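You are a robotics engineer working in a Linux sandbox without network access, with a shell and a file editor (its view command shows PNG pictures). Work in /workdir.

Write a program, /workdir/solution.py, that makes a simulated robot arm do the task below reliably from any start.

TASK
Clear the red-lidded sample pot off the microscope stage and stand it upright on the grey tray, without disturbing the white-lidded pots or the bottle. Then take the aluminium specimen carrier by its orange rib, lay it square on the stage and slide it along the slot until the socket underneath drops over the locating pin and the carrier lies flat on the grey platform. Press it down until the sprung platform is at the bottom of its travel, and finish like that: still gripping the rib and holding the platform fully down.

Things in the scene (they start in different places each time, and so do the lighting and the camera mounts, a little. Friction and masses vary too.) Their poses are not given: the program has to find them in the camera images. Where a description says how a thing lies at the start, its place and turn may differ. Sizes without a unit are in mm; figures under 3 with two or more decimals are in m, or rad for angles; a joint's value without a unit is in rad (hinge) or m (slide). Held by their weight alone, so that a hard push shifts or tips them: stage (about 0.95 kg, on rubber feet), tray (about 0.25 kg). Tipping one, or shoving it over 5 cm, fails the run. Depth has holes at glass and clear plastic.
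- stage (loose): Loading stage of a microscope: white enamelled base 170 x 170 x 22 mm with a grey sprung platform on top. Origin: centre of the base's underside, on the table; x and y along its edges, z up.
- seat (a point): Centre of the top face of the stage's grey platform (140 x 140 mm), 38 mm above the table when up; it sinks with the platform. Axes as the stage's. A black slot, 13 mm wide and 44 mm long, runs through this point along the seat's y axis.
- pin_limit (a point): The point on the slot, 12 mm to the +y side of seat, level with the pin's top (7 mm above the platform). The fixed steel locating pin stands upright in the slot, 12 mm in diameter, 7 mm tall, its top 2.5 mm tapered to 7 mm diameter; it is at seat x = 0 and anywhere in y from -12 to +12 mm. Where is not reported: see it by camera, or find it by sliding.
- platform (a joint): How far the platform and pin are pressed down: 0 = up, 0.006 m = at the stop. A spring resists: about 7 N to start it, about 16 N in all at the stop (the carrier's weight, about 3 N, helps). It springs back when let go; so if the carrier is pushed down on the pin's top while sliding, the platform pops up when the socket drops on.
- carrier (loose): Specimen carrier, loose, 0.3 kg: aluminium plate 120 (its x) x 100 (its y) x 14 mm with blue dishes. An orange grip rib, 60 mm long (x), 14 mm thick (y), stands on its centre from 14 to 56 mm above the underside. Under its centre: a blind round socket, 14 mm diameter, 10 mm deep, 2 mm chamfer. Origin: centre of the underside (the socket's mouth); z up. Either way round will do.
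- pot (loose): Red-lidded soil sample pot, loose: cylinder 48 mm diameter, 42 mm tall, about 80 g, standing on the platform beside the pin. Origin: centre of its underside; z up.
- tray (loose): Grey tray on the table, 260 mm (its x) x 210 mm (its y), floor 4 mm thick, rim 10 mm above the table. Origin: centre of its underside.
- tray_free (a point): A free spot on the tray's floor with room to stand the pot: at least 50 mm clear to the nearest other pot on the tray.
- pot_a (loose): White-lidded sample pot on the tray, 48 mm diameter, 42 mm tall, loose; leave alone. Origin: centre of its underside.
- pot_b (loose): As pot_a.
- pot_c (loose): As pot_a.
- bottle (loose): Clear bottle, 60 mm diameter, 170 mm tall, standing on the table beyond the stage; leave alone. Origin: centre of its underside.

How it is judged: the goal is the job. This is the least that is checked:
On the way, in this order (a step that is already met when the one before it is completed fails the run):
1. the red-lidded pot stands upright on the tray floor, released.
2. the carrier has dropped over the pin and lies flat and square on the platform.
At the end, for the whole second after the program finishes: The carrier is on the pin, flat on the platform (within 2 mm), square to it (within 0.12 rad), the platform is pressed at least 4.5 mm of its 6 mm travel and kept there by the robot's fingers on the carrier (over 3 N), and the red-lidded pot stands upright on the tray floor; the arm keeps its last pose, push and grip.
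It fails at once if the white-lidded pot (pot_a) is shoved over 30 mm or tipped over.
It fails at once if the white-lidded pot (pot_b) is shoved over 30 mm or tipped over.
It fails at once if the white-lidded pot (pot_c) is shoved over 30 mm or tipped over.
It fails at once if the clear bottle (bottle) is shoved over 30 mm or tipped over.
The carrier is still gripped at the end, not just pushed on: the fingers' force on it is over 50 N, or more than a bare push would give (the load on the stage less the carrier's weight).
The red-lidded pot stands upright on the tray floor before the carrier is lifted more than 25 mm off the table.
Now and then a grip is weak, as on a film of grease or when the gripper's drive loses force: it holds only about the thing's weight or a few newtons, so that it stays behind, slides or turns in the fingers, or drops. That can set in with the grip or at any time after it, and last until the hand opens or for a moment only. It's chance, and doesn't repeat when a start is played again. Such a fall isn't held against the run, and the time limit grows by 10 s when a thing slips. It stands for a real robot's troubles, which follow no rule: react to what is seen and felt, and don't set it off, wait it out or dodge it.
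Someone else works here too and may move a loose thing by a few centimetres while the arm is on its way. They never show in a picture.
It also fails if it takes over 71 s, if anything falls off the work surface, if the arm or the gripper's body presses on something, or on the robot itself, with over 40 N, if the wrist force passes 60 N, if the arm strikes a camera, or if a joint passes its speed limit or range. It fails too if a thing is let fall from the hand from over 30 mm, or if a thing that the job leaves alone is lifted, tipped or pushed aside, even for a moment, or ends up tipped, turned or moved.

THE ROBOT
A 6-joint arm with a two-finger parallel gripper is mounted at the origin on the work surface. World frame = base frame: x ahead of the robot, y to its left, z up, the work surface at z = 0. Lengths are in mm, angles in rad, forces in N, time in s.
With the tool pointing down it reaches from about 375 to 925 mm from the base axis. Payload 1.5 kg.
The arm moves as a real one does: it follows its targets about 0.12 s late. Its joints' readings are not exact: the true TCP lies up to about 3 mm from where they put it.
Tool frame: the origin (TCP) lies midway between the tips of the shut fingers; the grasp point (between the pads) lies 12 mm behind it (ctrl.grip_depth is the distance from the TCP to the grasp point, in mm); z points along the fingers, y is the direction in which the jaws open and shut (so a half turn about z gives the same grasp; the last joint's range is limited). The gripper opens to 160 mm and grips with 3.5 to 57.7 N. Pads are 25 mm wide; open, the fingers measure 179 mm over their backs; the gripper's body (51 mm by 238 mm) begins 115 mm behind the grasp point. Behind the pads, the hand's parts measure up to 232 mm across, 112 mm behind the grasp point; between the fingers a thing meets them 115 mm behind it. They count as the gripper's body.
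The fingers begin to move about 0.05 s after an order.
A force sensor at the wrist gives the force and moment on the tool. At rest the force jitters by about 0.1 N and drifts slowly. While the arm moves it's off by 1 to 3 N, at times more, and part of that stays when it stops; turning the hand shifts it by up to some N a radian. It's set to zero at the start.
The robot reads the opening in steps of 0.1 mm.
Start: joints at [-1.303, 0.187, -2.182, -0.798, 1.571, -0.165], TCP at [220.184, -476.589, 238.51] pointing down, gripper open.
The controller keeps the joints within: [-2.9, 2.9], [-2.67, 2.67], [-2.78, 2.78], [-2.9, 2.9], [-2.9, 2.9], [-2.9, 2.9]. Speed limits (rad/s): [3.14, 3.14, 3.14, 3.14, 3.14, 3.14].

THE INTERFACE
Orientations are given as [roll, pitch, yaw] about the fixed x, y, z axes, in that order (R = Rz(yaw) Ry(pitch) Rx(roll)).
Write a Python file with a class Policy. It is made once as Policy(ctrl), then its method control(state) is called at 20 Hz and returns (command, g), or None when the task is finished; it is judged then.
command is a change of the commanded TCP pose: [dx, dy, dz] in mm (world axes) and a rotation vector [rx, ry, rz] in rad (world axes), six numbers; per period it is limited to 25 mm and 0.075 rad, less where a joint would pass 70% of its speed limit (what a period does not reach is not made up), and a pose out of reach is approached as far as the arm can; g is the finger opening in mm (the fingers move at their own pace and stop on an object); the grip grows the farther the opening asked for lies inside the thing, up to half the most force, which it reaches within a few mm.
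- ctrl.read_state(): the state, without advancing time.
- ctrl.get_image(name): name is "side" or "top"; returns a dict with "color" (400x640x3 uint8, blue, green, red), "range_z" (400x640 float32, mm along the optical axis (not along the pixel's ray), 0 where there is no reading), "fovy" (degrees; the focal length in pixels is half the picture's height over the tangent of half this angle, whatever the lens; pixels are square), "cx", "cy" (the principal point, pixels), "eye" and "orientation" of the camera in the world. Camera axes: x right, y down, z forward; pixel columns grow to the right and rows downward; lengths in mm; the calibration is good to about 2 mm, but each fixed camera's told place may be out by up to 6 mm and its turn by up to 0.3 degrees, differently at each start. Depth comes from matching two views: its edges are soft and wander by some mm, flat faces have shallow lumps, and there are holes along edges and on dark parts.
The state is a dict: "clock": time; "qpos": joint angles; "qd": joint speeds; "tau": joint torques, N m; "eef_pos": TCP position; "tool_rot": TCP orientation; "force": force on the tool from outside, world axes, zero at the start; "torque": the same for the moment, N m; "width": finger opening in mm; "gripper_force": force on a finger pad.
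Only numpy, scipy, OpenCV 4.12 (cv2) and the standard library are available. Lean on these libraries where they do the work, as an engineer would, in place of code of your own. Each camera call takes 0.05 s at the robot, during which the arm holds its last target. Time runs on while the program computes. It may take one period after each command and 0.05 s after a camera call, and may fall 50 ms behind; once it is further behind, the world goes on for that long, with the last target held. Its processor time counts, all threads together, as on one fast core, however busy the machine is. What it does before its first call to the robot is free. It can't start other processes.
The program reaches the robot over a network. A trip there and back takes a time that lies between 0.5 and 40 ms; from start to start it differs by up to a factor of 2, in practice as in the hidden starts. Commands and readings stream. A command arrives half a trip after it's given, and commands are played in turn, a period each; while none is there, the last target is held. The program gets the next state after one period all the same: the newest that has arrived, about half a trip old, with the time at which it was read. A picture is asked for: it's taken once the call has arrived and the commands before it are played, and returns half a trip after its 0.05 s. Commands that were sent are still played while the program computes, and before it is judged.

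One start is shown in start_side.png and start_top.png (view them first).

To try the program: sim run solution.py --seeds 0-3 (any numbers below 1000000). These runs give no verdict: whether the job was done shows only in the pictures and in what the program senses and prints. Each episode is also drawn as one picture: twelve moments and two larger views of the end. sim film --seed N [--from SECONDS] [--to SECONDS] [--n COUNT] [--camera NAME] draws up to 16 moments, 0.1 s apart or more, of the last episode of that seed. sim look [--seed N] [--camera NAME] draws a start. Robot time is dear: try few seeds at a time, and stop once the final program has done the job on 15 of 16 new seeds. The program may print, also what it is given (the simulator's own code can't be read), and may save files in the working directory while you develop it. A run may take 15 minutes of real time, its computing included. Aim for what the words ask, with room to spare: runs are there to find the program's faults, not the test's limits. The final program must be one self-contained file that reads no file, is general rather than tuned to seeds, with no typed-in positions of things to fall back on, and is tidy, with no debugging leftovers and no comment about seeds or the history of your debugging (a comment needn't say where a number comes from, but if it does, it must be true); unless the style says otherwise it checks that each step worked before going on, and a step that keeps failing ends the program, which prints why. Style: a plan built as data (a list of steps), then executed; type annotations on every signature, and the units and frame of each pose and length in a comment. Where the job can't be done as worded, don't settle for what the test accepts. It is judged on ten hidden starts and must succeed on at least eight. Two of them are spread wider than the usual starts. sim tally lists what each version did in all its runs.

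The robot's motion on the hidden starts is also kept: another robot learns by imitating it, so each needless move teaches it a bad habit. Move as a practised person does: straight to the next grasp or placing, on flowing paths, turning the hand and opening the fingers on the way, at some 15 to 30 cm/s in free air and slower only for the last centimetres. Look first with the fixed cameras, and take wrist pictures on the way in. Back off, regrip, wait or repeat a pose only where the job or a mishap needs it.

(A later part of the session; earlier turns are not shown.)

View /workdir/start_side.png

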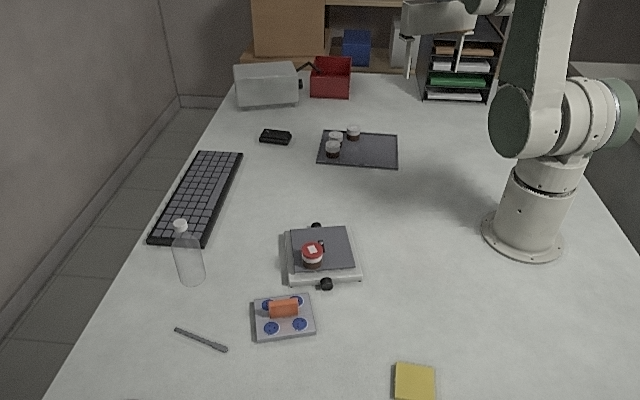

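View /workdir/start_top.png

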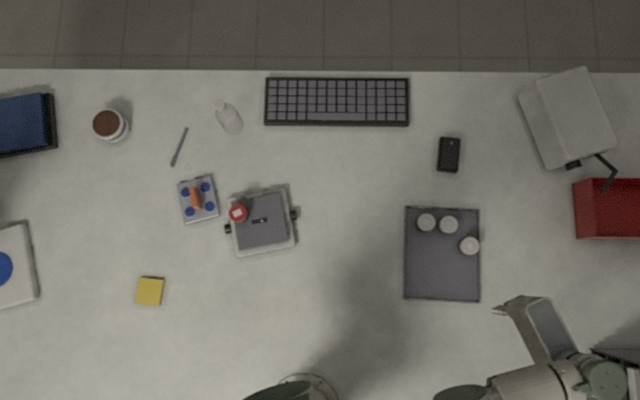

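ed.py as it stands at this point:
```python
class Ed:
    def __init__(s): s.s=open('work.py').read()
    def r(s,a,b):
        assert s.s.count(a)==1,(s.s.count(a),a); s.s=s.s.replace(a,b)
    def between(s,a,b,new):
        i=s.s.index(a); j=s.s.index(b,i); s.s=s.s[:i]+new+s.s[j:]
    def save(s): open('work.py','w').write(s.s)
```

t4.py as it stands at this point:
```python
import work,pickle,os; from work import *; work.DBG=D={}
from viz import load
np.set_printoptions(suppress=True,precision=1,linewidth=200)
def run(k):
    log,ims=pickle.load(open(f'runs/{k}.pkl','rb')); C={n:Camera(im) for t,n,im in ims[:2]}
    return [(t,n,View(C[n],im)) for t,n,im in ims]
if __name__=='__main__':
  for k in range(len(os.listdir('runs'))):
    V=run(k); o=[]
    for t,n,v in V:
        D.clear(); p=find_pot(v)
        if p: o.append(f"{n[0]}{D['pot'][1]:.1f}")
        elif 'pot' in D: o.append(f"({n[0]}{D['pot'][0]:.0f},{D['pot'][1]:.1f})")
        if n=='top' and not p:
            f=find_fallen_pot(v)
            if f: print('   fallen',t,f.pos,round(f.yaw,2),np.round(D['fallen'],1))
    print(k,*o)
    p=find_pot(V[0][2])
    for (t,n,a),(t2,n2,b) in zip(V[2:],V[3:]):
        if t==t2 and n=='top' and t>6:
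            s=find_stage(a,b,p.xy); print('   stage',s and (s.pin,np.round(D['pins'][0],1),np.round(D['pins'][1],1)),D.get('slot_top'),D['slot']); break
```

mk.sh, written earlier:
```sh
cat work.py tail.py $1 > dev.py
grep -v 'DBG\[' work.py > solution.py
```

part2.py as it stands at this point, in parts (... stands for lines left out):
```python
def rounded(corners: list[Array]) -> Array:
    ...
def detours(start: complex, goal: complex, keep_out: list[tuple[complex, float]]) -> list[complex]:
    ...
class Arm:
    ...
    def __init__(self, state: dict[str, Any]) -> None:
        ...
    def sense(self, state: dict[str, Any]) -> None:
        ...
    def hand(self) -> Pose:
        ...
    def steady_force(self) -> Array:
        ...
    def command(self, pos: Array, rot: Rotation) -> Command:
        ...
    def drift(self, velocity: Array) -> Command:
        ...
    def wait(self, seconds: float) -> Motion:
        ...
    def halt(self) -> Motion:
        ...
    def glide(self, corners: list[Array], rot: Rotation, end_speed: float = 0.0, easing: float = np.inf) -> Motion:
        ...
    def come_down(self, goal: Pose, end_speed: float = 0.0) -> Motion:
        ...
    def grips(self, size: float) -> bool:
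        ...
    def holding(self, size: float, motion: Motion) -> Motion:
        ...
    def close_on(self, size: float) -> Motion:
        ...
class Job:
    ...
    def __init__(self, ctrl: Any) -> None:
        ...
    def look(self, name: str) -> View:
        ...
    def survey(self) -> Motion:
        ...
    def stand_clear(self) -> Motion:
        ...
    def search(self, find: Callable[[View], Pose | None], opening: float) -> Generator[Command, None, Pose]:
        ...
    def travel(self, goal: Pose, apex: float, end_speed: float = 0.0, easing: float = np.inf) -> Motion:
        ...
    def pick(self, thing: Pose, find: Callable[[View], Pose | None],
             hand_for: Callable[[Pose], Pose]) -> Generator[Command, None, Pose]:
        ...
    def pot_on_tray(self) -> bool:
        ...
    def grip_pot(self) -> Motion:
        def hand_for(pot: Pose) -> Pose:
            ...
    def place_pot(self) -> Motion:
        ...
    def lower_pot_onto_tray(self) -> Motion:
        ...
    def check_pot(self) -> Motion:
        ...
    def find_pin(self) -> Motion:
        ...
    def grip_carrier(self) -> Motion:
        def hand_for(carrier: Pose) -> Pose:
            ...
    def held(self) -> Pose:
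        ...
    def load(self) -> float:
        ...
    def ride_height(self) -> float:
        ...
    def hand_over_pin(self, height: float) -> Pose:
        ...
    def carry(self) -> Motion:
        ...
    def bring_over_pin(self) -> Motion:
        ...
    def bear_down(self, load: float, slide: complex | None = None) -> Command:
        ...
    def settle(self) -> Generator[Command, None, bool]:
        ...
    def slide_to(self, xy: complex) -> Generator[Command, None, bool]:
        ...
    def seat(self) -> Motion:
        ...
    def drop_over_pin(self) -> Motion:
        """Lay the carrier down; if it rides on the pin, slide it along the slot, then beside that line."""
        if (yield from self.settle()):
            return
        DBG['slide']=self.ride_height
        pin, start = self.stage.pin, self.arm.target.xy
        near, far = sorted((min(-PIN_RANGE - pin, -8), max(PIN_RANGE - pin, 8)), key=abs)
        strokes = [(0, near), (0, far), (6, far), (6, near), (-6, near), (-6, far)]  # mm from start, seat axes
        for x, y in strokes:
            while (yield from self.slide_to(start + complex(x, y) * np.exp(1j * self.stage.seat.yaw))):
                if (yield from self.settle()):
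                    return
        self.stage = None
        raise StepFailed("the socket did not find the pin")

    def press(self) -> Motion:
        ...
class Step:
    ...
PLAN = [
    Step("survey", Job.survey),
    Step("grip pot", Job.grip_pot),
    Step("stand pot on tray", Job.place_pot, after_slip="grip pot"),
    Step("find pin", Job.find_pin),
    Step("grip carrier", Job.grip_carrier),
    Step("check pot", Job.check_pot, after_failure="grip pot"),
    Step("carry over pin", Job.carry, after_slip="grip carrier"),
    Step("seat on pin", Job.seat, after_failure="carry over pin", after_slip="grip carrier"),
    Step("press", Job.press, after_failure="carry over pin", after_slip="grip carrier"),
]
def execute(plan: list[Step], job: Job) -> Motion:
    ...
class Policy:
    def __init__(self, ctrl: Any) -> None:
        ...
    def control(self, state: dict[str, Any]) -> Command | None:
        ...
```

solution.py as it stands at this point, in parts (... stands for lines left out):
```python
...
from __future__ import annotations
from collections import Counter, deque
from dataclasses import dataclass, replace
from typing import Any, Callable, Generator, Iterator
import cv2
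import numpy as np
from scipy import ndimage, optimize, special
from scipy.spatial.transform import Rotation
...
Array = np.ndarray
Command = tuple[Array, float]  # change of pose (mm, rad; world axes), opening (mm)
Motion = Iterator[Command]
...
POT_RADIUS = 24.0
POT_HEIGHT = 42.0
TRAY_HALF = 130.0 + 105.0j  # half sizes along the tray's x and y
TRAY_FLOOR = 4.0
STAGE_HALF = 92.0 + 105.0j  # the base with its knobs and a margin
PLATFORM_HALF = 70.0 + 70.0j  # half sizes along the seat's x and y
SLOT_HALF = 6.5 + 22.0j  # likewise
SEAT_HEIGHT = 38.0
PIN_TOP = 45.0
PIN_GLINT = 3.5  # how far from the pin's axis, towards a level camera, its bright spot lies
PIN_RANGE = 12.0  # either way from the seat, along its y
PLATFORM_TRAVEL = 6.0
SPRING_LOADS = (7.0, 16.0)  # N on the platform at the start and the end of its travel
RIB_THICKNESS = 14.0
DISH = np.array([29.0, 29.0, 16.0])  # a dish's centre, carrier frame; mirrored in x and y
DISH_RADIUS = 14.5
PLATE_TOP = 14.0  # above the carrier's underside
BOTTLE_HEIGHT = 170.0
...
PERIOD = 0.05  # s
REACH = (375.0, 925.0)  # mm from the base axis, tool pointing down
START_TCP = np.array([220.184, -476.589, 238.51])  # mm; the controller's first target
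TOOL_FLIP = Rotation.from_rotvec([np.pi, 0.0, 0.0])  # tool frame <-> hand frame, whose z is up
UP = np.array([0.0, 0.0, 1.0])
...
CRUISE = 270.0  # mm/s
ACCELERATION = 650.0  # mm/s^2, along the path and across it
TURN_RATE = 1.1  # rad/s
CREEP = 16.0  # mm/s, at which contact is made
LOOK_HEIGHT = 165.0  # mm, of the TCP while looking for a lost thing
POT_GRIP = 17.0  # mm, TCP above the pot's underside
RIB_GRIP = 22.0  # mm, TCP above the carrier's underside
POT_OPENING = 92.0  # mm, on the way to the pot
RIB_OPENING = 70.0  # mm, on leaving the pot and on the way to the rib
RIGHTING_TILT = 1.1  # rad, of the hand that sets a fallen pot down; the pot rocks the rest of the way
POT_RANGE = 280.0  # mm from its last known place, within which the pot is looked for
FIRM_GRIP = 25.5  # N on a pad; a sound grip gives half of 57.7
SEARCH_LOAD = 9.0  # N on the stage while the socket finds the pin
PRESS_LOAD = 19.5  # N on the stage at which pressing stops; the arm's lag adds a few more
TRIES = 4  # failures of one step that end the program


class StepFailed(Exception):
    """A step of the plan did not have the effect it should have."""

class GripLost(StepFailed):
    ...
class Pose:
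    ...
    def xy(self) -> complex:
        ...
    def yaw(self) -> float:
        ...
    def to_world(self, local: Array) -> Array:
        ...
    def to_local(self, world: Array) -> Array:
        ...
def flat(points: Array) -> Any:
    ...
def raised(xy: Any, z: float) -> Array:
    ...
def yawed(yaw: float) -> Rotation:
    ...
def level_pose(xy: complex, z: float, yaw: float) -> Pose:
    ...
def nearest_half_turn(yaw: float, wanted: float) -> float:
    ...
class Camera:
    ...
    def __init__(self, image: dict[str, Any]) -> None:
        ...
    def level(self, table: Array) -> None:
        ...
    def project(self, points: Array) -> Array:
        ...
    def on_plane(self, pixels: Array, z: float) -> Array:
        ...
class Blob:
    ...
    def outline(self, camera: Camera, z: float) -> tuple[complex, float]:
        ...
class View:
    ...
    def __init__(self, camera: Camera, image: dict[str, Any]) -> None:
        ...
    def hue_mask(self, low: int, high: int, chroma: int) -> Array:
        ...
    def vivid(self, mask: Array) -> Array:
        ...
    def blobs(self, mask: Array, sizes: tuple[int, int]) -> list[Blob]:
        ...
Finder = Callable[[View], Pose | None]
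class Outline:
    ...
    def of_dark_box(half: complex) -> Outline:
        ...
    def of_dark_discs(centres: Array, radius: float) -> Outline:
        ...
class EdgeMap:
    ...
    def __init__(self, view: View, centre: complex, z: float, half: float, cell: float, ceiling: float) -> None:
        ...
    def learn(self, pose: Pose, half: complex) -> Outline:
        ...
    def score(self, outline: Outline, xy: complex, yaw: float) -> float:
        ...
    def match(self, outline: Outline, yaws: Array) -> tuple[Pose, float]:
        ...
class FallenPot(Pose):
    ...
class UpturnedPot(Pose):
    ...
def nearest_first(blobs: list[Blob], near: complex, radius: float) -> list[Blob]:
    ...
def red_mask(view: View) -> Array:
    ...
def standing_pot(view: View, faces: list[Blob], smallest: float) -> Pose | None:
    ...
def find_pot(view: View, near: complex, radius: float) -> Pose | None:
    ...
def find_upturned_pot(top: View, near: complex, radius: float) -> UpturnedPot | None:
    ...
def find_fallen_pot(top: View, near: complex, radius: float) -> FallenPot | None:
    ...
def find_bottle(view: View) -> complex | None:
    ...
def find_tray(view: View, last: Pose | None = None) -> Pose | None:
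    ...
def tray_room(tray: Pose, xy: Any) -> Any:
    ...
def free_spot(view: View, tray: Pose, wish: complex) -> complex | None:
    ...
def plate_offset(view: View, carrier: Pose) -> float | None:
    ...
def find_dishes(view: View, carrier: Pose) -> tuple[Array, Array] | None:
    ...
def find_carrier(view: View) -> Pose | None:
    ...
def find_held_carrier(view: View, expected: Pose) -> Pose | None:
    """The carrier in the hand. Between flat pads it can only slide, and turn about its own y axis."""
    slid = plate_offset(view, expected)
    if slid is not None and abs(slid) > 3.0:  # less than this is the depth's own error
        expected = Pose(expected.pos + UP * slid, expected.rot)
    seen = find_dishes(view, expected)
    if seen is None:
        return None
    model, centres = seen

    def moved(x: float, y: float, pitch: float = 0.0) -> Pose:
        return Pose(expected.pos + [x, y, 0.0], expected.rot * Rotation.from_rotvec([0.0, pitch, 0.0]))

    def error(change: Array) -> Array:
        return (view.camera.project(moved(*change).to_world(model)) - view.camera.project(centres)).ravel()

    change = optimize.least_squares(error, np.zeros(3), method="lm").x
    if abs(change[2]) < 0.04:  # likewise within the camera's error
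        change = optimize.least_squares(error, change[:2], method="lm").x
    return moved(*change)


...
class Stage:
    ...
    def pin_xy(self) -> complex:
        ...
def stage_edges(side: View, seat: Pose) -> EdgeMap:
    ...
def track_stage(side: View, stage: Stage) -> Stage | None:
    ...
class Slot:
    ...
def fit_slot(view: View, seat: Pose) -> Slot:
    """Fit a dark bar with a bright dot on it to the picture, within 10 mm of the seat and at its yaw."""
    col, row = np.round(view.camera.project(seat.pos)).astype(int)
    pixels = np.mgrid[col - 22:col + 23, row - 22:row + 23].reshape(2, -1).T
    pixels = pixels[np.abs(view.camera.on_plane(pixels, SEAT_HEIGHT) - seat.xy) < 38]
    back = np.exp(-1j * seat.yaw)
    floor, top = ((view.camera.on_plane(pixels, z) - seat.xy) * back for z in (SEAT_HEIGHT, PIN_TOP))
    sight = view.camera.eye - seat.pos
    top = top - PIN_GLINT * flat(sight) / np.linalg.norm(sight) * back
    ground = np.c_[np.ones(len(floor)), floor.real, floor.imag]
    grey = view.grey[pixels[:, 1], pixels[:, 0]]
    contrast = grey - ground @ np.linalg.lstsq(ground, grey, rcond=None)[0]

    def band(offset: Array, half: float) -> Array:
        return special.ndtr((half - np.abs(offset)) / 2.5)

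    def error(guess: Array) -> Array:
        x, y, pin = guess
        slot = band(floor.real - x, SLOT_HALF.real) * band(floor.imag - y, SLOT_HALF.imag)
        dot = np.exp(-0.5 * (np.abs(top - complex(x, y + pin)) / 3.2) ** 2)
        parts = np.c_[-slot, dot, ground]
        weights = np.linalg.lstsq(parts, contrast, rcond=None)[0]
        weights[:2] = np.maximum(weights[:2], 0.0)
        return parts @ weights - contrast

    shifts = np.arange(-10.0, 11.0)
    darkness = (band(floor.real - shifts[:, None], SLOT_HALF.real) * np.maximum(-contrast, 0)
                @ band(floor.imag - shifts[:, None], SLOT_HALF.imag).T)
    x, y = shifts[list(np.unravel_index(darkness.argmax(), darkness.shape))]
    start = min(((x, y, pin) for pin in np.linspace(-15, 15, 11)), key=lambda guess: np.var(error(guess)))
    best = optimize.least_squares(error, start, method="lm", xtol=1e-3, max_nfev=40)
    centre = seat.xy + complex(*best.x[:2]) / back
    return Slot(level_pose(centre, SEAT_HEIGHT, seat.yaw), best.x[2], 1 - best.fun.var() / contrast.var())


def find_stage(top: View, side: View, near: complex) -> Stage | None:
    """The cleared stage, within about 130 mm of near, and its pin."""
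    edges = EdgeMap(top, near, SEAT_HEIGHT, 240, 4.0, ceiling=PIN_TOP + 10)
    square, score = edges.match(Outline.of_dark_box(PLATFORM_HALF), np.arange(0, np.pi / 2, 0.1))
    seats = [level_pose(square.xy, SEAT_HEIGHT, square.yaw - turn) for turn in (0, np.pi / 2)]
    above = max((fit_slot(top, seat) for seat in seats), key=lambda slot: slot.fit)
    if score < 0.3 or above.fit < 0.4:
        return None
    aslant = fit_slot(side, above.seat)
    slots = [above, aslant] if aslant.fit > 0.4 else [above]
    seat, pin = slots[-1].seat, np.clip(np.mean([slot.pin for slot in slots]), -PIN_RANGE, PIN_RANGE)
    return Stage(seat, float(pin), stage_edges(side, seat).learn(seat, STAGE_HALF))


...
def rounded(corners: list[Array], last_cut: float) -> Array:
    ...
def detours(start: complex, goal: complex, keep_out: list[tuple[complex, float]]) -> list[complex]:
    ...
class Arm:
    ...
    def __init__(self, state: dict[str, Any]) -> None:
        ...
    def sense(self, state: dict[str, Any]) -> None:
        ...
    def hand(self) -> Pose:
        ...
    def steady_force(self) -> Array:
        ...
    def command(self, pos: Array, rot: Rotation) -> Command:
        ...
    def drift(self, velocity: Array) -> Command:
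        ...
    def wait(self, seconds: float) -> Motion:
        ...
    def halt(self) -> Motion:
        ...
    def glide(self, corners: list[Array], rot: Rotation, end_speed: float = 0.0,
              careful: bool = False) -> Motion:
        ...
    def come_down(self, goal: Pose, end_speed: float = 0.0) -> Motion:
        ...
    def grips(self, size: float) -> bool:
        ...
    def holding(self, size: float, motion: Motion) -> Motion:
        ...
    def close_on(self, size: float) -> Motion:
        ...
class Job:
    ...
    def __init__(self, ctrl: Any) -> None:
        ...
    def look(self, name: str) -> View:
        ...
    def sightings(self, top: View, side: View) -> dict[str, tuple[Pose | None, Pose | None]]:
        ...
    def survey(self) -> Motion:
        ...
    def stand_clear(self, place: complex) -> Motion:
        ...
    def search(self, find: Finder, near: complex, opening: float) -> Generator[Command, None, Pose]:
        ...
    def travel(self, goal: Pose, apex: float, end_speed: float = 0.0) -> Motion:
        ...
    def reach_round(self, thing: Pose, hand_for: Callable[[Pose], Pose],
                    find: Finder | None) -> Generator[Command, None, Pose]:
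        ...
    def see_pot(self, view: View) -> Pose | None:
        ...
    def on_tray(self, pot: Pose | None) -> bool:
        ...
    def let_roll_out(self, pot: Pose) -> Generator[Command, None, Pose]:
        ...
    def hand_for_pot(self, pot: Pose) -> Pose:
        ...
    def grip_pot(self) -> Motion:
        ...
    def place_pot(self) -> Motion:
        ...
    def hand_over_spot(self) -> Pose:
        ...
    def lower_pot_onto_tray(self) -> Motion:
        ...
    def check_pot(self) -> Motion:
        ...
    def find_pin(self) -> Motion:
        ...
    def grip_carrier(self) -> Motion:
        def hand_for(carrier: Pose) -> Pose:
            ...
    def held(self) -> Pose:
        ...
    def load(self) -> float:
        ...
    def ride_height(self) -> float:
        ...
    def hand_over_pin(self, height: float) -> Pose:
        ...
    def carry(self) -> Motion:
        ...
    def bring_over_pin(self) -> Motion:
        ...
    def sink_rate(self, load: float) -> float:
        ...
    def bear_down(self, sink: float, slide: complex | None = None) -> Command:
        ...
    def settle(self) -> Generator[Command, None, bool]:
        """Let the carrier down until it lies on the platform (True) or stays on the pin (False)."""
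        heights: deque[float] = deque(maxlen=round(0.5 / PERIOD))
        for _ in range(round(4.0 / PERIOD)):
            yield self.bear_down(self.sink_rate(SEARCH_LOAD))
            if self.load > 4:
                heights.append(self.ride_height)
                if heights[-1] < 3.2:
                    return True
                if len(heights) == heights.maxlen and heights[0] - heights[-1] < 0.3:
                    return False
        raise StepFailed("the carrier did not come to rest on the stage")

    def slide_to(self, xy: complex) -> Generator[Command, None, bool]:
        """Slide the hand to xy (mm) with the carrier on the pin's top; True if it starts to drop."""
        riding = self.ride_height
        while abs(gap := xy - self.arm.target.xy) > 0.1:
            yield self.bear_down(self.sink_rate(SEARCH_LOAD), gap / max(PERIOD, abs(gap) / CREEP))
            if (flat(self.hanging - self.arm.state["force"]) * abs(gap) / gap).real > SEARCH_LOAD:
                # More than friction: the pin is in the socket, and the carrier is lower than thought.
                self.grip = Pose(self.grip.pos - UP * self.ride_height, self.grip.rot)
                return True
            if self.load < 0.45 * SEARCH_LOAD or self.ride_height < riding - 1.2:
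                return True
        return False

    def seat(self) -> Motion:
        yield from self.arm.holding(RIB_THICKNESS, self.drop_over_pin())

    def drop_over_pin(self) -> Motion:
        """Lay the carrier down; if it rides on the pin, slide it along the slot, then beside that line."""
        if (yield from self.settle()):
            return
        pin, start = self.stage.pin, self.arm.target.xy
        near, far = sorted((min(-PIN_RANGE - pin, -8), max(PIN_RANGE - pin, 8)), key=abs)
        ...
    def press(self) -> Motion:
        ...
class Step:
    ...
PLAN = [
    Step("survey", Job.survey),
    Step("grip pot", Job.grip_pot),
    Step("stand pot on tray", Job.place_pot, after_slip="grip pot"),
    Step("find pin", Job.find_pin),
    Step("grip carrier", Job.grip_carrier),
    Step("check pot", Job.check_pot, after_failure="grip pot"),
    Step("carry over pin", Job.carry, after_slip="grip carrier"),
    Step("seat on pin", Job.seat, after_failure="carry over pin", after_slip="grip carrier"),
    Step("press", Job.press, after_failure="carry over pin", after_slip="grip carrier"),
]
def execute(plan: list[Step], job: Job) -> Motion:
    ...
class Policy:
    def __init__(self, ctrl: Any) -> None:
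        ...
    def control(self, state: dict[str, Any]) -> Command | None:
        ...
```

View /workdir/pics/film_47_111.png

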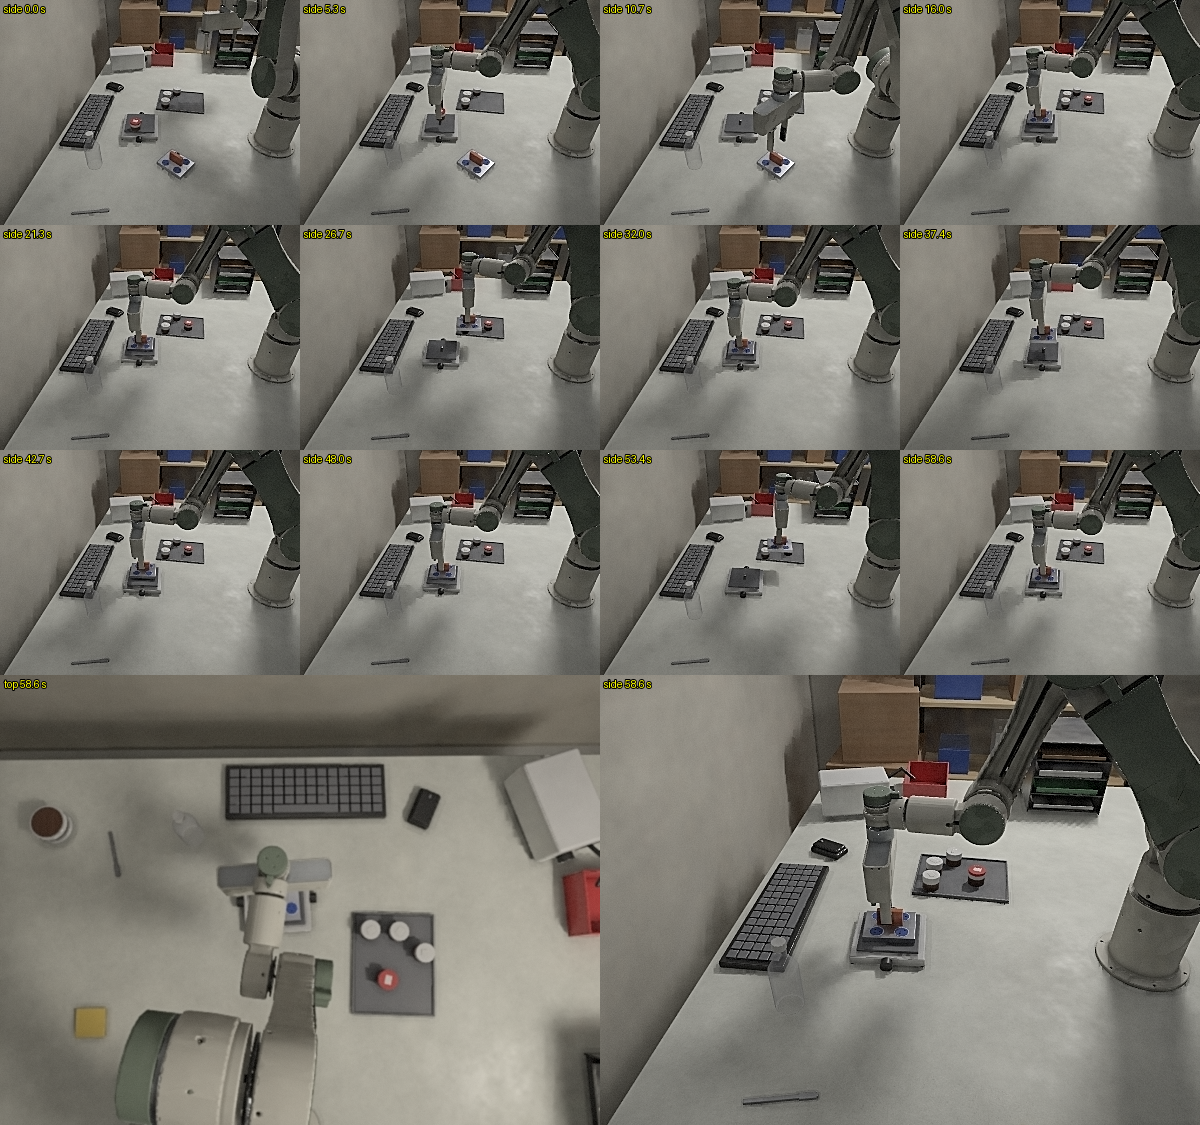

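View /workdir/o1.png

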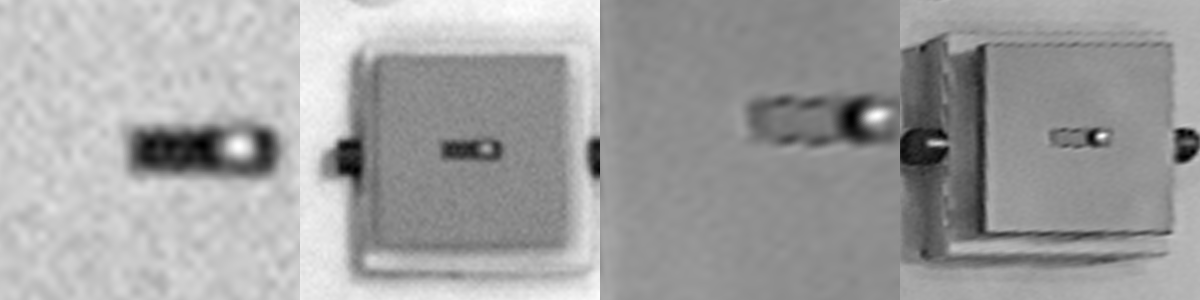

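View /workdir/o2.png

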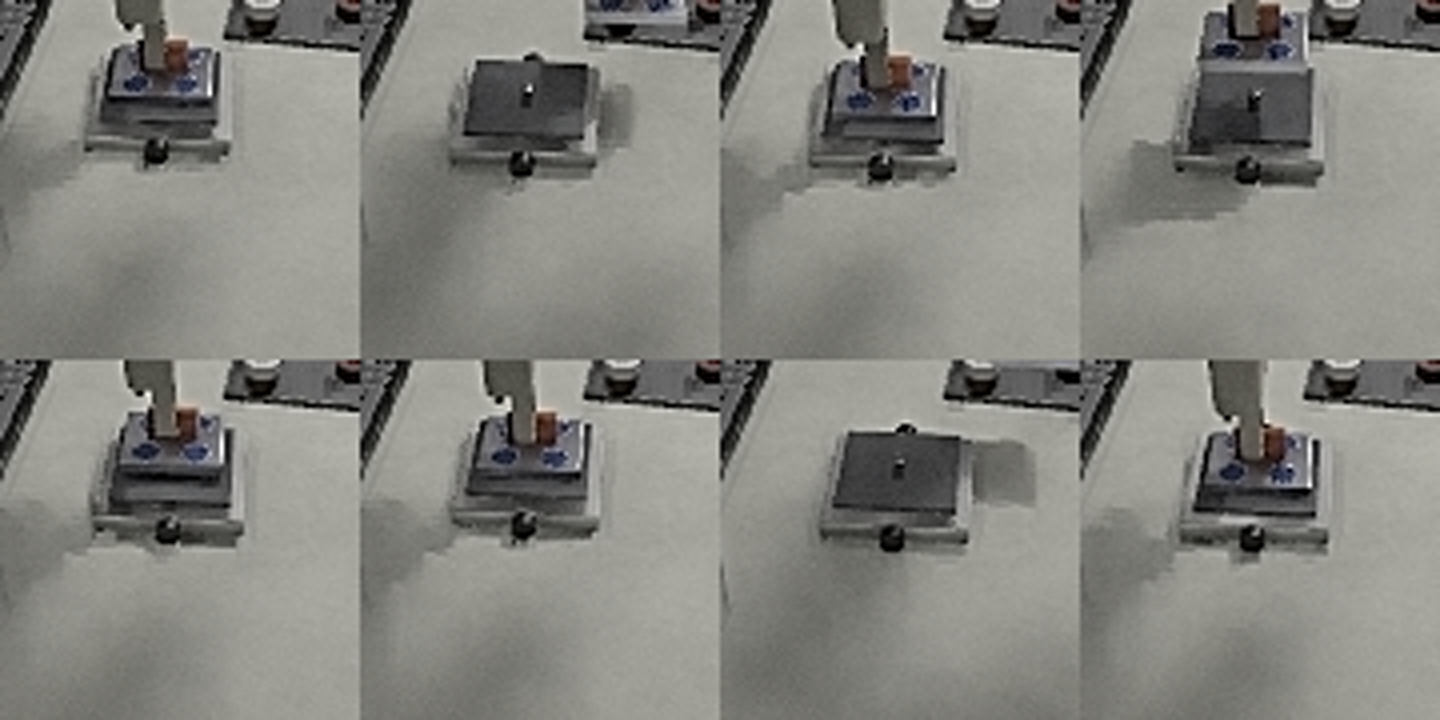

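```bash
cd /workdir; cat > t11.py <<'E'
import pickle,numpy as np
for k in (0,1,13,16,17,18,19,21):
    log,_=pickle.load(open(f'runs/{k}.pkl','rb')); o=[]
    for a,b in zip(log,log[1:]):
        d=(b[1]-a[1])[:2]; f=b[0]['force']-b[3]
        if abs(np.linalg.norm(d)-0.8)<.01 and f[2]>5 and abs(b[0]['width']-14)<1: o.append((-f[:2]@d/0.8,f[2]))
    o=np.array(o); print(k,len(o),np.percentile(o[:,0],[50,90,100]).round(1),np.median(o[:,1]).round(1))
E
python3 t11.py
```

```text
0 29 [1.5 2.  2.4] 9.1
1 33 [1.9 2.3 2.8] 9.4
13 93 [1.8 2.6 3.1] 9.1
16 244 [2.  2.6 3.1] 9.4
17 34 [1.9 2.7 4.3] 8.8
18 30 [1.8 2.5 2.7] 8.9
19 8 [1.2 2.6 2.9] 9.1
21 37 [2.  2.4 2.7] 8.9
```

```bash
cd /workdir; python3 - <<'E'
from ed import Ed
e=Ed()
e.r("within 10 mm of the seat and at its yaw","within 16 mm of the seat and at its yaw")
e.r("np.mgrid[col - 22:col + 23, row - 22:row + 23]","np.mgrid[col - 25:col + 26, row - 25:row + 26]")
e.r("seat.xy) < 38]","seat.xy) < 44]")
e.r("np.arange(-10.0, 11.0)","np.arange(-16.0, 17.0)")
e.r("    slots = [above, aslant] if aslant.fit > 0.4 else [above]\n","    agree = aslant.fit > 0.55 and abs(aslant.seat.xy - above.seat.xy) < 6  # glare can hide the slot\n    slots = [above, aslant] if agree else [above]\n")
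e.r("abs(slid) > 3.0:","abs(slid) > 2.2:")
e.between("    def slide_to(","    def seat(",'''    def shift_grip(self, rise: float) -> None:
        """Take the carrier to be higher in the hand by rise (mm)."""
        self.grip = Pose(self.grip.pos + UP * rise, self.grip.rot)

    def slide_to(self, xy: complex) -> Generator[Command, None, bool]:
        """Slide the hand to xy (mm) with the carrier on the pin's top; True if the pin finds the socket."""
        riding = self.ride_height
        while abs(gap := xy - self.arm.target.xy) > 0.1:
            yield self.bear_down(self.sink_rate(SEARCH_LOAD), gap / max(PERIOD, abs(gap) / CREEP))
            if self.load < 0.45 * SEARCH_LOAD or self.ride_height < riding - 1.2:
                return True
            DBG['drag']=max(DBG.get('drag',0),(flat(self.hanging - self.arm.state["force"]) * abs(gap) / gap).real)
            if (flat(self.hanging - self.arm.state["force"]) * abs(gap) / gap).real > SLIDING_DRAG:
                self.shift_grip(-self.ride_height)  # the pin is in the socket: the carrier is lower than thought
                return True
        return False

''')
e.r("""        DBG['slide']=self.ride_height
""","""        DBG['slide']=self.ride_height
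        # Sliding a seated carrier would drag the stage, so rule out an unnoticed slip in the grip.
        self.shift_grip(plate_offset(self.look("side"), self.held) or 0.0)
        DBG['slide2']=self.ride_height
        if self.ride_height < SEATED:
            return
""")
e.r("heights[-1] < 3.2","heights[-1] < SEATED")
e.r("PRESS_LOAD =","SLIDING_DRAG = 5.0  # N; friction on the pin's top stays below this at that load\nSEATED = 3.5  # mm above the platform, below which the carrier is over the pin\nPRESS_LOAD =")
e.save()
E
OMP_NUM_THREADS=1 python3 t9.py | grep stage | cut -c1-110
cat > hook_z.py <<'E'
_b=Job.bring_over_pin
def _bb(j):
    yield from _b(j); j.shift_grip(4.5)
Job.bring_over_pin=_bb
def HOOK(s,st,r):
    if r is None: print('  stage shift',track_stage(s.job.look('side'),s.job.stage) and DBG['track'])
    return r
E
sh mk.sh hook_z.py; sim run dev.py --seeds 110
(cat hook_z.py; cat <<'E'
_p=plate_offset
def plate_offset(v,c):
    import inspect
    return None if inspect.stack()[1].function=='drop_over_pin' else _p(v,c)
E
)>h.py; sed -i 's/inspect.stack()\[1\].function/sys._getframe(1).f_code.co_name/; s/import inspect/import sys/' h.py; sh mk.sh h.py; sim run dev.py --seeds 111
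```

```text
    hover pot 0.3,0.0 27.1 stage -0.24 [0.9 1.9] [0.8 1.7] -3.3,-4.2
    hover pot 0.0,0.0 25.6 stage 0.22 [0.9 2. ] [0.8 2.1] 3.2,-4.0
    hover pot 0.3,1.2 26.2 stage -0.23 [0.9 8.5] [0.7 7.4] 2.5,-4.5
    hover pot 0.2,0.1 26.5 stage 0.0 [0.9 5.9] [0.8 7.7] -0.6,1.3
    hover pot -0.1,1.9 24.7 stage -0.2 [ 0.9 -3.6] [ 0.7 -3.2] 2.2,2.3
    hover pot -0.4,0.3 26.1 stage -0.1 [ 0.9 -9.8] [ 0.8 -8.4] -0.4,-1.1
    hover pot -0.3,-0.6 25.7 stage 0.13 [ 0.8 -9.3] [ 0.7 -9.3] -3.6,-4.3
    hover pot 0.2,0.1 26.0 stage 0.14 [  0.9 -10.7] [ 0.8 -7.7] -1.8,-4.2
    hover pot 0.1,0.2 25.7 stage -0.13 [0.9 7.5] [0.8 8.3] 8.7,2.1
    hover pot -0.3,0.2 25.7 stage -0.04 [0.8 3.7] [0.8 3.7] 0.9,-1.7
    hover pot 0.2,0.2 26.0 stage 0.14 [ 0.9 -9.5] [ 0.8 -9. ] -2.0,-2.9
    hover pot -0.5,-0.4 25.7 stage 0.13 [ 0.9 -9.7] [ 0.8 -9.3] -3.2,-4.3
    hover pot 0.1,0.2 25.7 stage -0.13 [0.9 7.4] [0.8 8.4] 8.7,2.2
    hover pot -0.1,-0.4 25.6 stage 0.13 [ 0.9 -9.8] [ 0.7 -8.9] -3.0,-5.0
    hover pot -0.1,0.2 25.8 stage -0.17 [ 0.9 -0.6] [ 0.8 -2.1] -1.1,7.9
    hover pot 0.2,0.3 25.8 stage -0.24 [0.9 9.5] [0.7 9.4] 8.1,-6.3
    hover pot 0.1,0.2 26.4 stage -0.16 [0.8 7.7] [0.7 8.2] 4.3,-0.9
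    hover pot -0.1,0.8 26.1 stage -0.12 [ 0.9 10.9] [ 0.8 10.2] 1.3,-5.2
    hover pot 0.0,0.0 25.9 stage 0.17 [ 0.9 -1.9] [ 0.8 -2.3] 4.9,-7.6
    hover pot 0.0,0.2 26.4 stage -0.16 [0.9 7.2] [0.6 6.1] 4.4,-0.9
    hover pot -0.0,0.1 26.4 stage 0.07 [ 0.9 -7.5] [ 0.7 -8.4] 1.4,0.4
    hover pot 0.0,-0.0 25.8 stage 0.0 [  0.9 -10.6] [  0.6 -10.9] 9.2,-7.1
seed 110: ran (22.77 s, 0.17 s of it while the program computed)
  peaks (forces smoothed over 0.04 s; joint_speed as a share of its limit): {'wrist_N': 19.45, 'joint_speed': 0.22}
  printed:
      0.00 survey: pot=(80.91 25.80) dish=0.93 tray=0.80 room=46.00 
      5.13 grip pot: pot=(81.81 25.75) pick=[-0.11 -0.6   0.  ] 
      8.83 stand pot on tray: touch=0.08 
      8.83 find pin: stage=(0.56 P[628.25 156.97  38.  ]-0.000 0.94 -10.67) slot=(0.56 -10.75 0.24-1.97j) 
      14.37 grip carrier: dish=0.93 pick=[-0.07  0.47 -0.  ] 
      14.37 check pot: tray=0.78 pot=(46.37 25.21) potroom=50.13 
      17.13 carry over pin: track=(0.53 0.00+0.00j 0.00) rise=-0.74 dish=0.94 change=[-0.87 -1.35  0.  ] grip=[ -0.81  -1.35 -22.42] 
      19.75 seat on pin: slide=11.34 slide2=5.46 drag=2.78 ride=-0.6
      21.41 press: rise=1.91 dish=0.93 change=[ 0.44 -1.57  0.  ] end=((30.80 1.11+3.17j) 21.68 30.80) 
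    Done: the carrier is on the pin, held down with 22 N.
      stage shift (np.float64(0.47826312709938584), np.complex128(3j), 6.776263578034403e-21)
      saved 22
seed 110 drawn, picture: /workdir/pics/film_50_110.png
1 run
seed 111: ran (19.24 s, 0.15 s of it while the program computed)
  peaks (forces smoothed over 0.04 s; joint_speed as a share of its limit): {'wrist_N': 21.05, 'joint_speed': 0.37}
  printed:
      0.00 survey: pot=(80.59 26.39) dish=0.95 tray=0.87 room=53.57 
      4.62 grip pot: pot=(78.25 26.35) pick=[ 0.32 -0.92  0.  ] 
      7.57 stand pot on tray: touch=0.48 
      7.57 find pin: stage=(0.69 P[606.4  -35.86  38.  ]0.071 0.90 -7.51) slot=(0.69 -8.42 -0.12+0.88j) 
      11.89 grip carrier: dish=0.94 pick=[-0.48  1.23 -0.  ] 
      11.89 check pot: tray=0.87 pot=(48.30 25.54) potroom=61.39 
      14.62 carry over pin: track=(0.47 0.00-0.00j 0.00) rise=0.33 dish=0.83 change=[-2.93 -4.85 -0.01] grip=[ -3.38  -4.63 -22.47] 
      16.38 seat on pin: slide=4.72 slide2=4.72 drag=5.65 ride=-0.0
      17.88 press: rise=-0.22 dish=0.87 change=[ 0.57  0.3  -0.  ] end=((31.83 1.58+0.31j) 22.63 31.84) 
    Done: the carrier is on the pin, held down with 23 N.
      stage shift (np.float64(0.4451876713362624), np.complex128(0j), 0.0)
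      saved 23
seed 111 drawn, picture: /workdir/pics/film_51_111.png
1 run
```

```bash
cd /workdir; sed -i 's/aslant.fit > 0.55/aslant.fit > 0.67/' work.py; sh mk.sh; awk 'length>113{print FNR": "length}' solution.py; grep -c DBG solution.py; sim run solution.py --seeds 200-207 | grep -v drawn
```

```text
0
seed 200: ran (18.54 s, 0.16 s of it while the program computed)
  peaks (forces smoothed over 0.04 s; joint_speed as a share of its limit): {'wrist_N': 21.53, 'joint_speed': 0.33}
  printed:
    Done: the carrier is on the pin, held down with 24 N.
seed 201: ran (19.41 s, 0.17 s of it while the program computed)
  peaks (forces smoothed over 0.04 s; joint_speed as a share of its limit): {'wrist_N': 18.41, 'joint_speed': 0.28}
  printed:
    Done: the carrier is on the pin, held down with 22 N.
seed 202: ran (18.82 s, 0.18 s of it while the program computed)
  peaks (forces smoothed over 0.04 s; joint_speed as a share of its limit): {'wrist_N': 19.92, 'joint_speed': 0.33}
  printed:
    Done: the carrier is on the pin, held down with 21 N.
seed 203: ran (18.38 s, 0.19 s of it while the program computed)
  peaks (forces smoothed over 0.04 s; joint_speed as a share of its limit): {'wrist_N': 19.85, 'joint_speed': 0.35}; upsets: ['carrier was moved 23 mm at 9.9 s']
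  printed:
    Done: the carrier is on the pin, held down with 23 N.
seed 204: ran (22.22 s, 0.14 s of it while the program computed)
  peaks (forces smoothed over 0.04 s; joint_speed as a share of its limit): {'wrist_N': 19.66, 'joint_speed': 0.34}
  printed:
    12.7 s, 'carry over pin' failed: the fingers closed to 8.8 mm
    Done: the carrier is on the pin, held down with 22 N.
seed 205: ran (18.56 s, 0.17 s of it while the program computed)
  peaks (forces smoothed over 0.04 s; joint_speed as a share of its limit): {'wrist_N': 21.46, 'joint_speed': 0.21}; upsets: ['carrier was moved 21 mm at 9.8 s']
  printed:
    Done: the carrier is on the pin, held down with 23 N.
seed 206: ran (19.39 s, 0.17 s of it while the program computed)
  peaks (forces smoothed over 0.04 s; joint_speed as a share of its limit): {'wrist_N': 18.95, 'joint_speed': 0.22}; upsets: ['carrier was moved 22 mm at 10.8 s']
  printed:
    Done: the carrier is on the pin, held down with 22 N.
seed 207: ran (18.85 s, 0.17 s of it while the program computed)
  peaks (forces smoothed over 0.04 s; joint_speed as a share of its limit): {'wrist_N': 19.79, 'joint_speed': 0.34}; upsets: ['carrier was moved 16 mm at 9.6 s']
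  printed:
    Done: the carrier is on the pin, held down with 23 N.
8 run
```

```bash
cd /workdir; sim run solution.py --seeds 208-215 | grep -v drawn; sim tally | tail -2; python3 - <<'E'
import cv2,glob,numpy as np
t=[]
for s in range(200,216):
    im=cv2.imread(glob.glob(f'pics/film_*_{s}.png')[0]); a=np.hstack([im[830:1050,320:500],im[830:1050,780:1050]]).copy(); cv2.putText(a,str(s),(5,15),0,.5,(0,255,255)); t.append(a)
cv2.imwrite('o1.png',np.vstack([np.hstack(t[i:i+4]) for i in range(0,16,4)]))
E
```

View /workdir/o1.png

```text
seed 208: ran (24.38 s, 0.18 s of it while the program computed)
  peaks (forces smoothed over 0.04 s; joint_speed as a share of its limit): {'wrist_N': 20.6, 'joint_speed': 0.29}
  printed:
    14.7 s, 'carry over pin' failed: the fingers closed to 4.4 mm
    Done: the carrier is on the pin, held down with 23 N.
seed 209: ran (19.45 s, 0.17 s of it while the program computed)
  peaks (forces smoothed over 0.04 s; joint_speed as a share of its limit): {'wrist_N': 21.39, 'joint_speed': 0.22}
  printed:
    Done: the carrier is on the pin, held down with 22 N.
seed 210: ran (19.91 s, 0.17 s of it while the program computed)
  peaks (forces smoothed over 0.04 s; joint_speed as a share of its limit): {'wrist_N': 20.29, 'joint_speed': 0.26}; upsets: ['carrier was moved 23 mm at 11.1 s']
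  printed:
    Done: the carrier is on the pin, held down with 22 N.
seed 211: ran (19.37 s, 0.19 s of it while the program computed)
  peaks (forces smoothed over 0.04 s; joint_speed as a share of its limit): {'wrist_N': 20.64, 'joint_speed': 0.26}; upsets: ['carrier was moved 22 mm at 10.8 s']
  printed:
    Done: the carrier is on the pin, held down with 23 N.
seed 212: ran (21.32 s, 0.17 s of it while the program computed)
  peaks (forces smoothed over 0.04 s; joint_speed as a share of its limit): {'wrist_N': 20.41, 'joint_speed': 0.25}
  printed:
    Done: the carrier is on the pin, held down with 23 N.
seed 213: ran (19.41 s, 0.17 s of it while the program computed)
  peaks (forces smoothed over 0.04 s; joint_speed as a share of its limit): {'wrist_N': 20.63, 'joint_speed': 0.23}
  printed:
    Done: the carrier is on the pin, held down with 22 N.
seed 214: ran (19.82 s, 0.18 s of it while the program computed)
  peaks (forces smoothed over 0.04 s; joint_speed as a share of its limit): {'wrist_N': 20.0, 'joint_speed': 0.21}; upsets: ['carrier was moved 24 mm at 3.4 s']
  printed:
    Done: the carrier is on the pin, held down with 23 N.
seed 215: ran (18.37 s, 0.14 s of it while the program computed)
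  peaks (forces smoothed over 0.04 s; joint_speed as a share of its limit): {'wrist_N': 19.56, 'joint_speed': 0.34}; upsets: ['carrier was moved 25 mm at 3.5 s']
  printed:
    Done: the carrier is on the pin, held down with 23 N.
8 run
version 17, dev.py: 1 runs, on seeds 111; peak wrist force 21 N, highest fall 0 mm, largest shift of a thing to be left alone 0 mm
version 18, solution.py as it stands: 16 runs, on seeds 200-215; peak wrist force 22 N, highest fall 0 mm, largest shift of a thing to be left alone 0 mm
```

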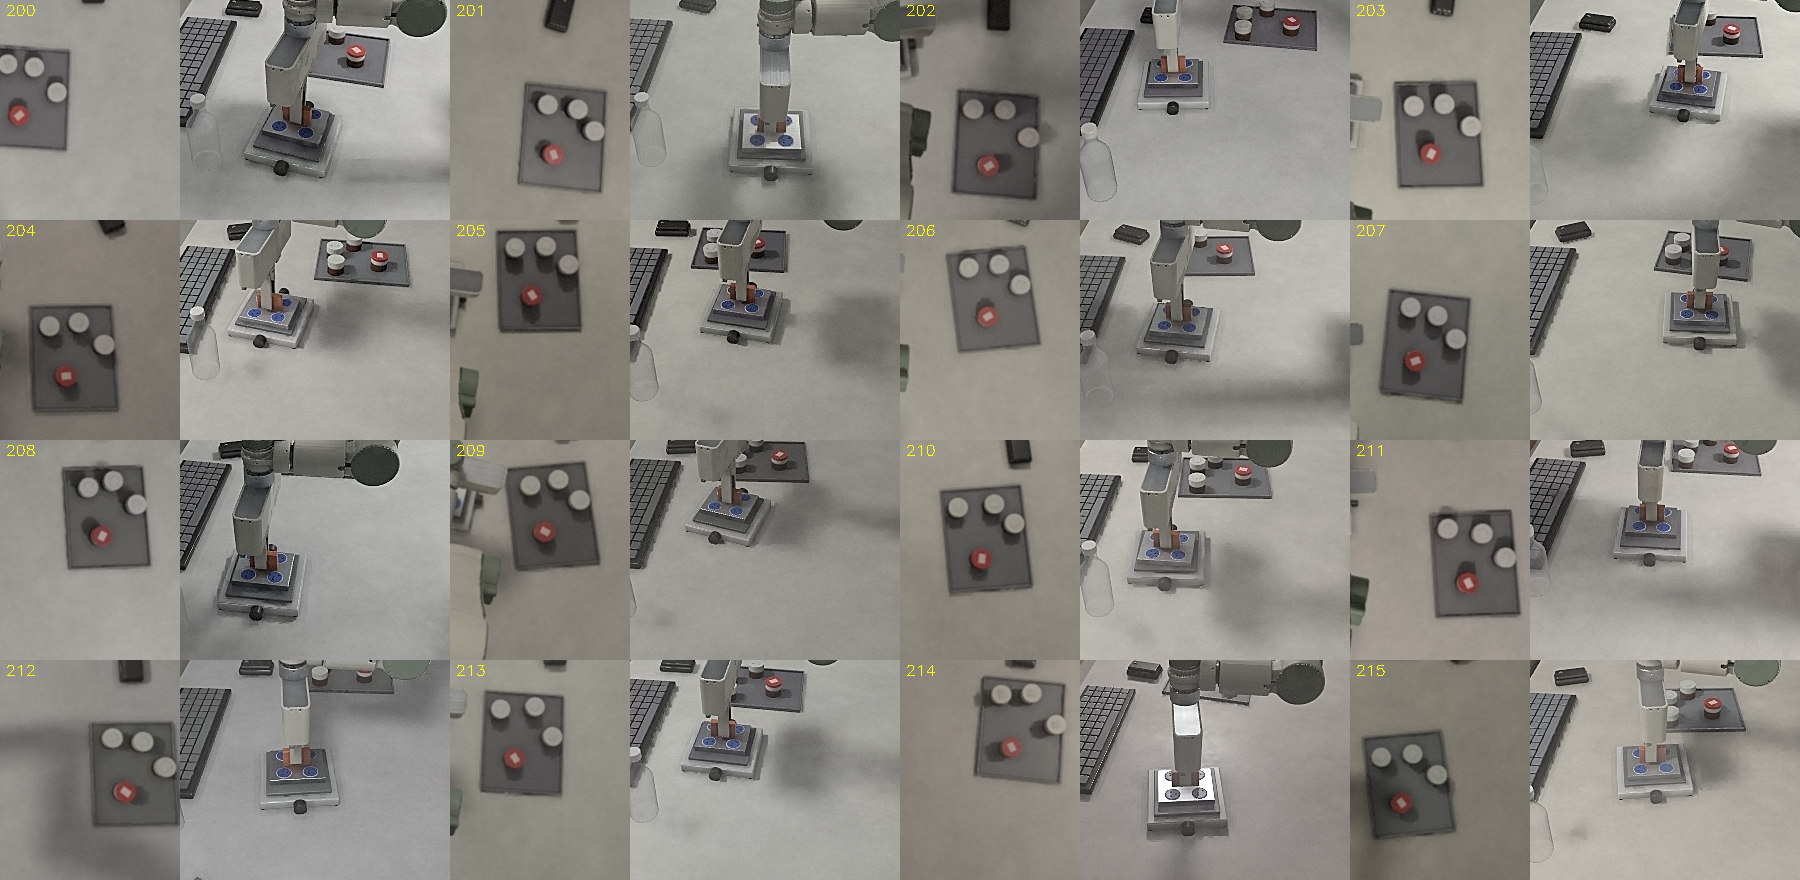

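```bash
cd /workdir; python3 - <<'E'
from t4 import *
for k in (6,7,10,11,12,13):
    o=[]
    for t,n,v in run(k):
        if n=='top' and 7.7<t<23:
            w=(v,480-200j,280); p=find_pot(*w) or find_fallen_pot(*w) or find_upturned_pot(*w); o.append(p and (type(p).__name__[:4],round(p.yaw,1)))
    print(k,o)
E
mkdir -p dev && mv *.txt *.pkl data runs mk.sh m_*.png o?.png h.png p.png dev/ && for f in *.py; do [ $f != solution.py ] && mv $f dev/; done; rm -rf __pycache__; ls; sim tally | tail -1
```

```text
6 [('Fall', 3.1), ('Fall', 3.1), ('Fall', 3.1), ('Fall', 3.1), ('Fall', 3.1), ('Fall', 3.1), ('Fall', 3.1)]
7 [('Fall', 2.6), ('Fall', 2.6), ('Fall', 2.6), ('Fall', 2.6), ('Fall', 2.5), ('Fall', 2.6), ('Fall', 2.5)]
10 [('Uptu', 0.0), ('Uptu', 0.0), ('Uptu', 0.0), ('Uptu', 0.0), ('Uptu', 0.0), ('Uptu', 0.0), ('Uptu', 0.0)]
11 [('Uptu', 0.0), ('Uptu', 0.0), ('Uptu', 0.0), ('Uptu', 0.0), ('Uptu', 0.0), ('Uptu', 0.0), ('Uptu', 0.0)]
12 [('Fall', -2.7), ('Fall', -2.7), None, ('Pose', 0.0)]
13 [('Uptu', 0.0), ('Fall', -2.2), ('Fall', -2.2)]
dev
pics
solution.py
start_side.png
start_top.png
version 18, solution.py as it stands: 16 runs, on seeds 200-215; peak wrist force 22 N, highest fall 0 mm, largest shift of a thing to be left alone 0 mm
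```

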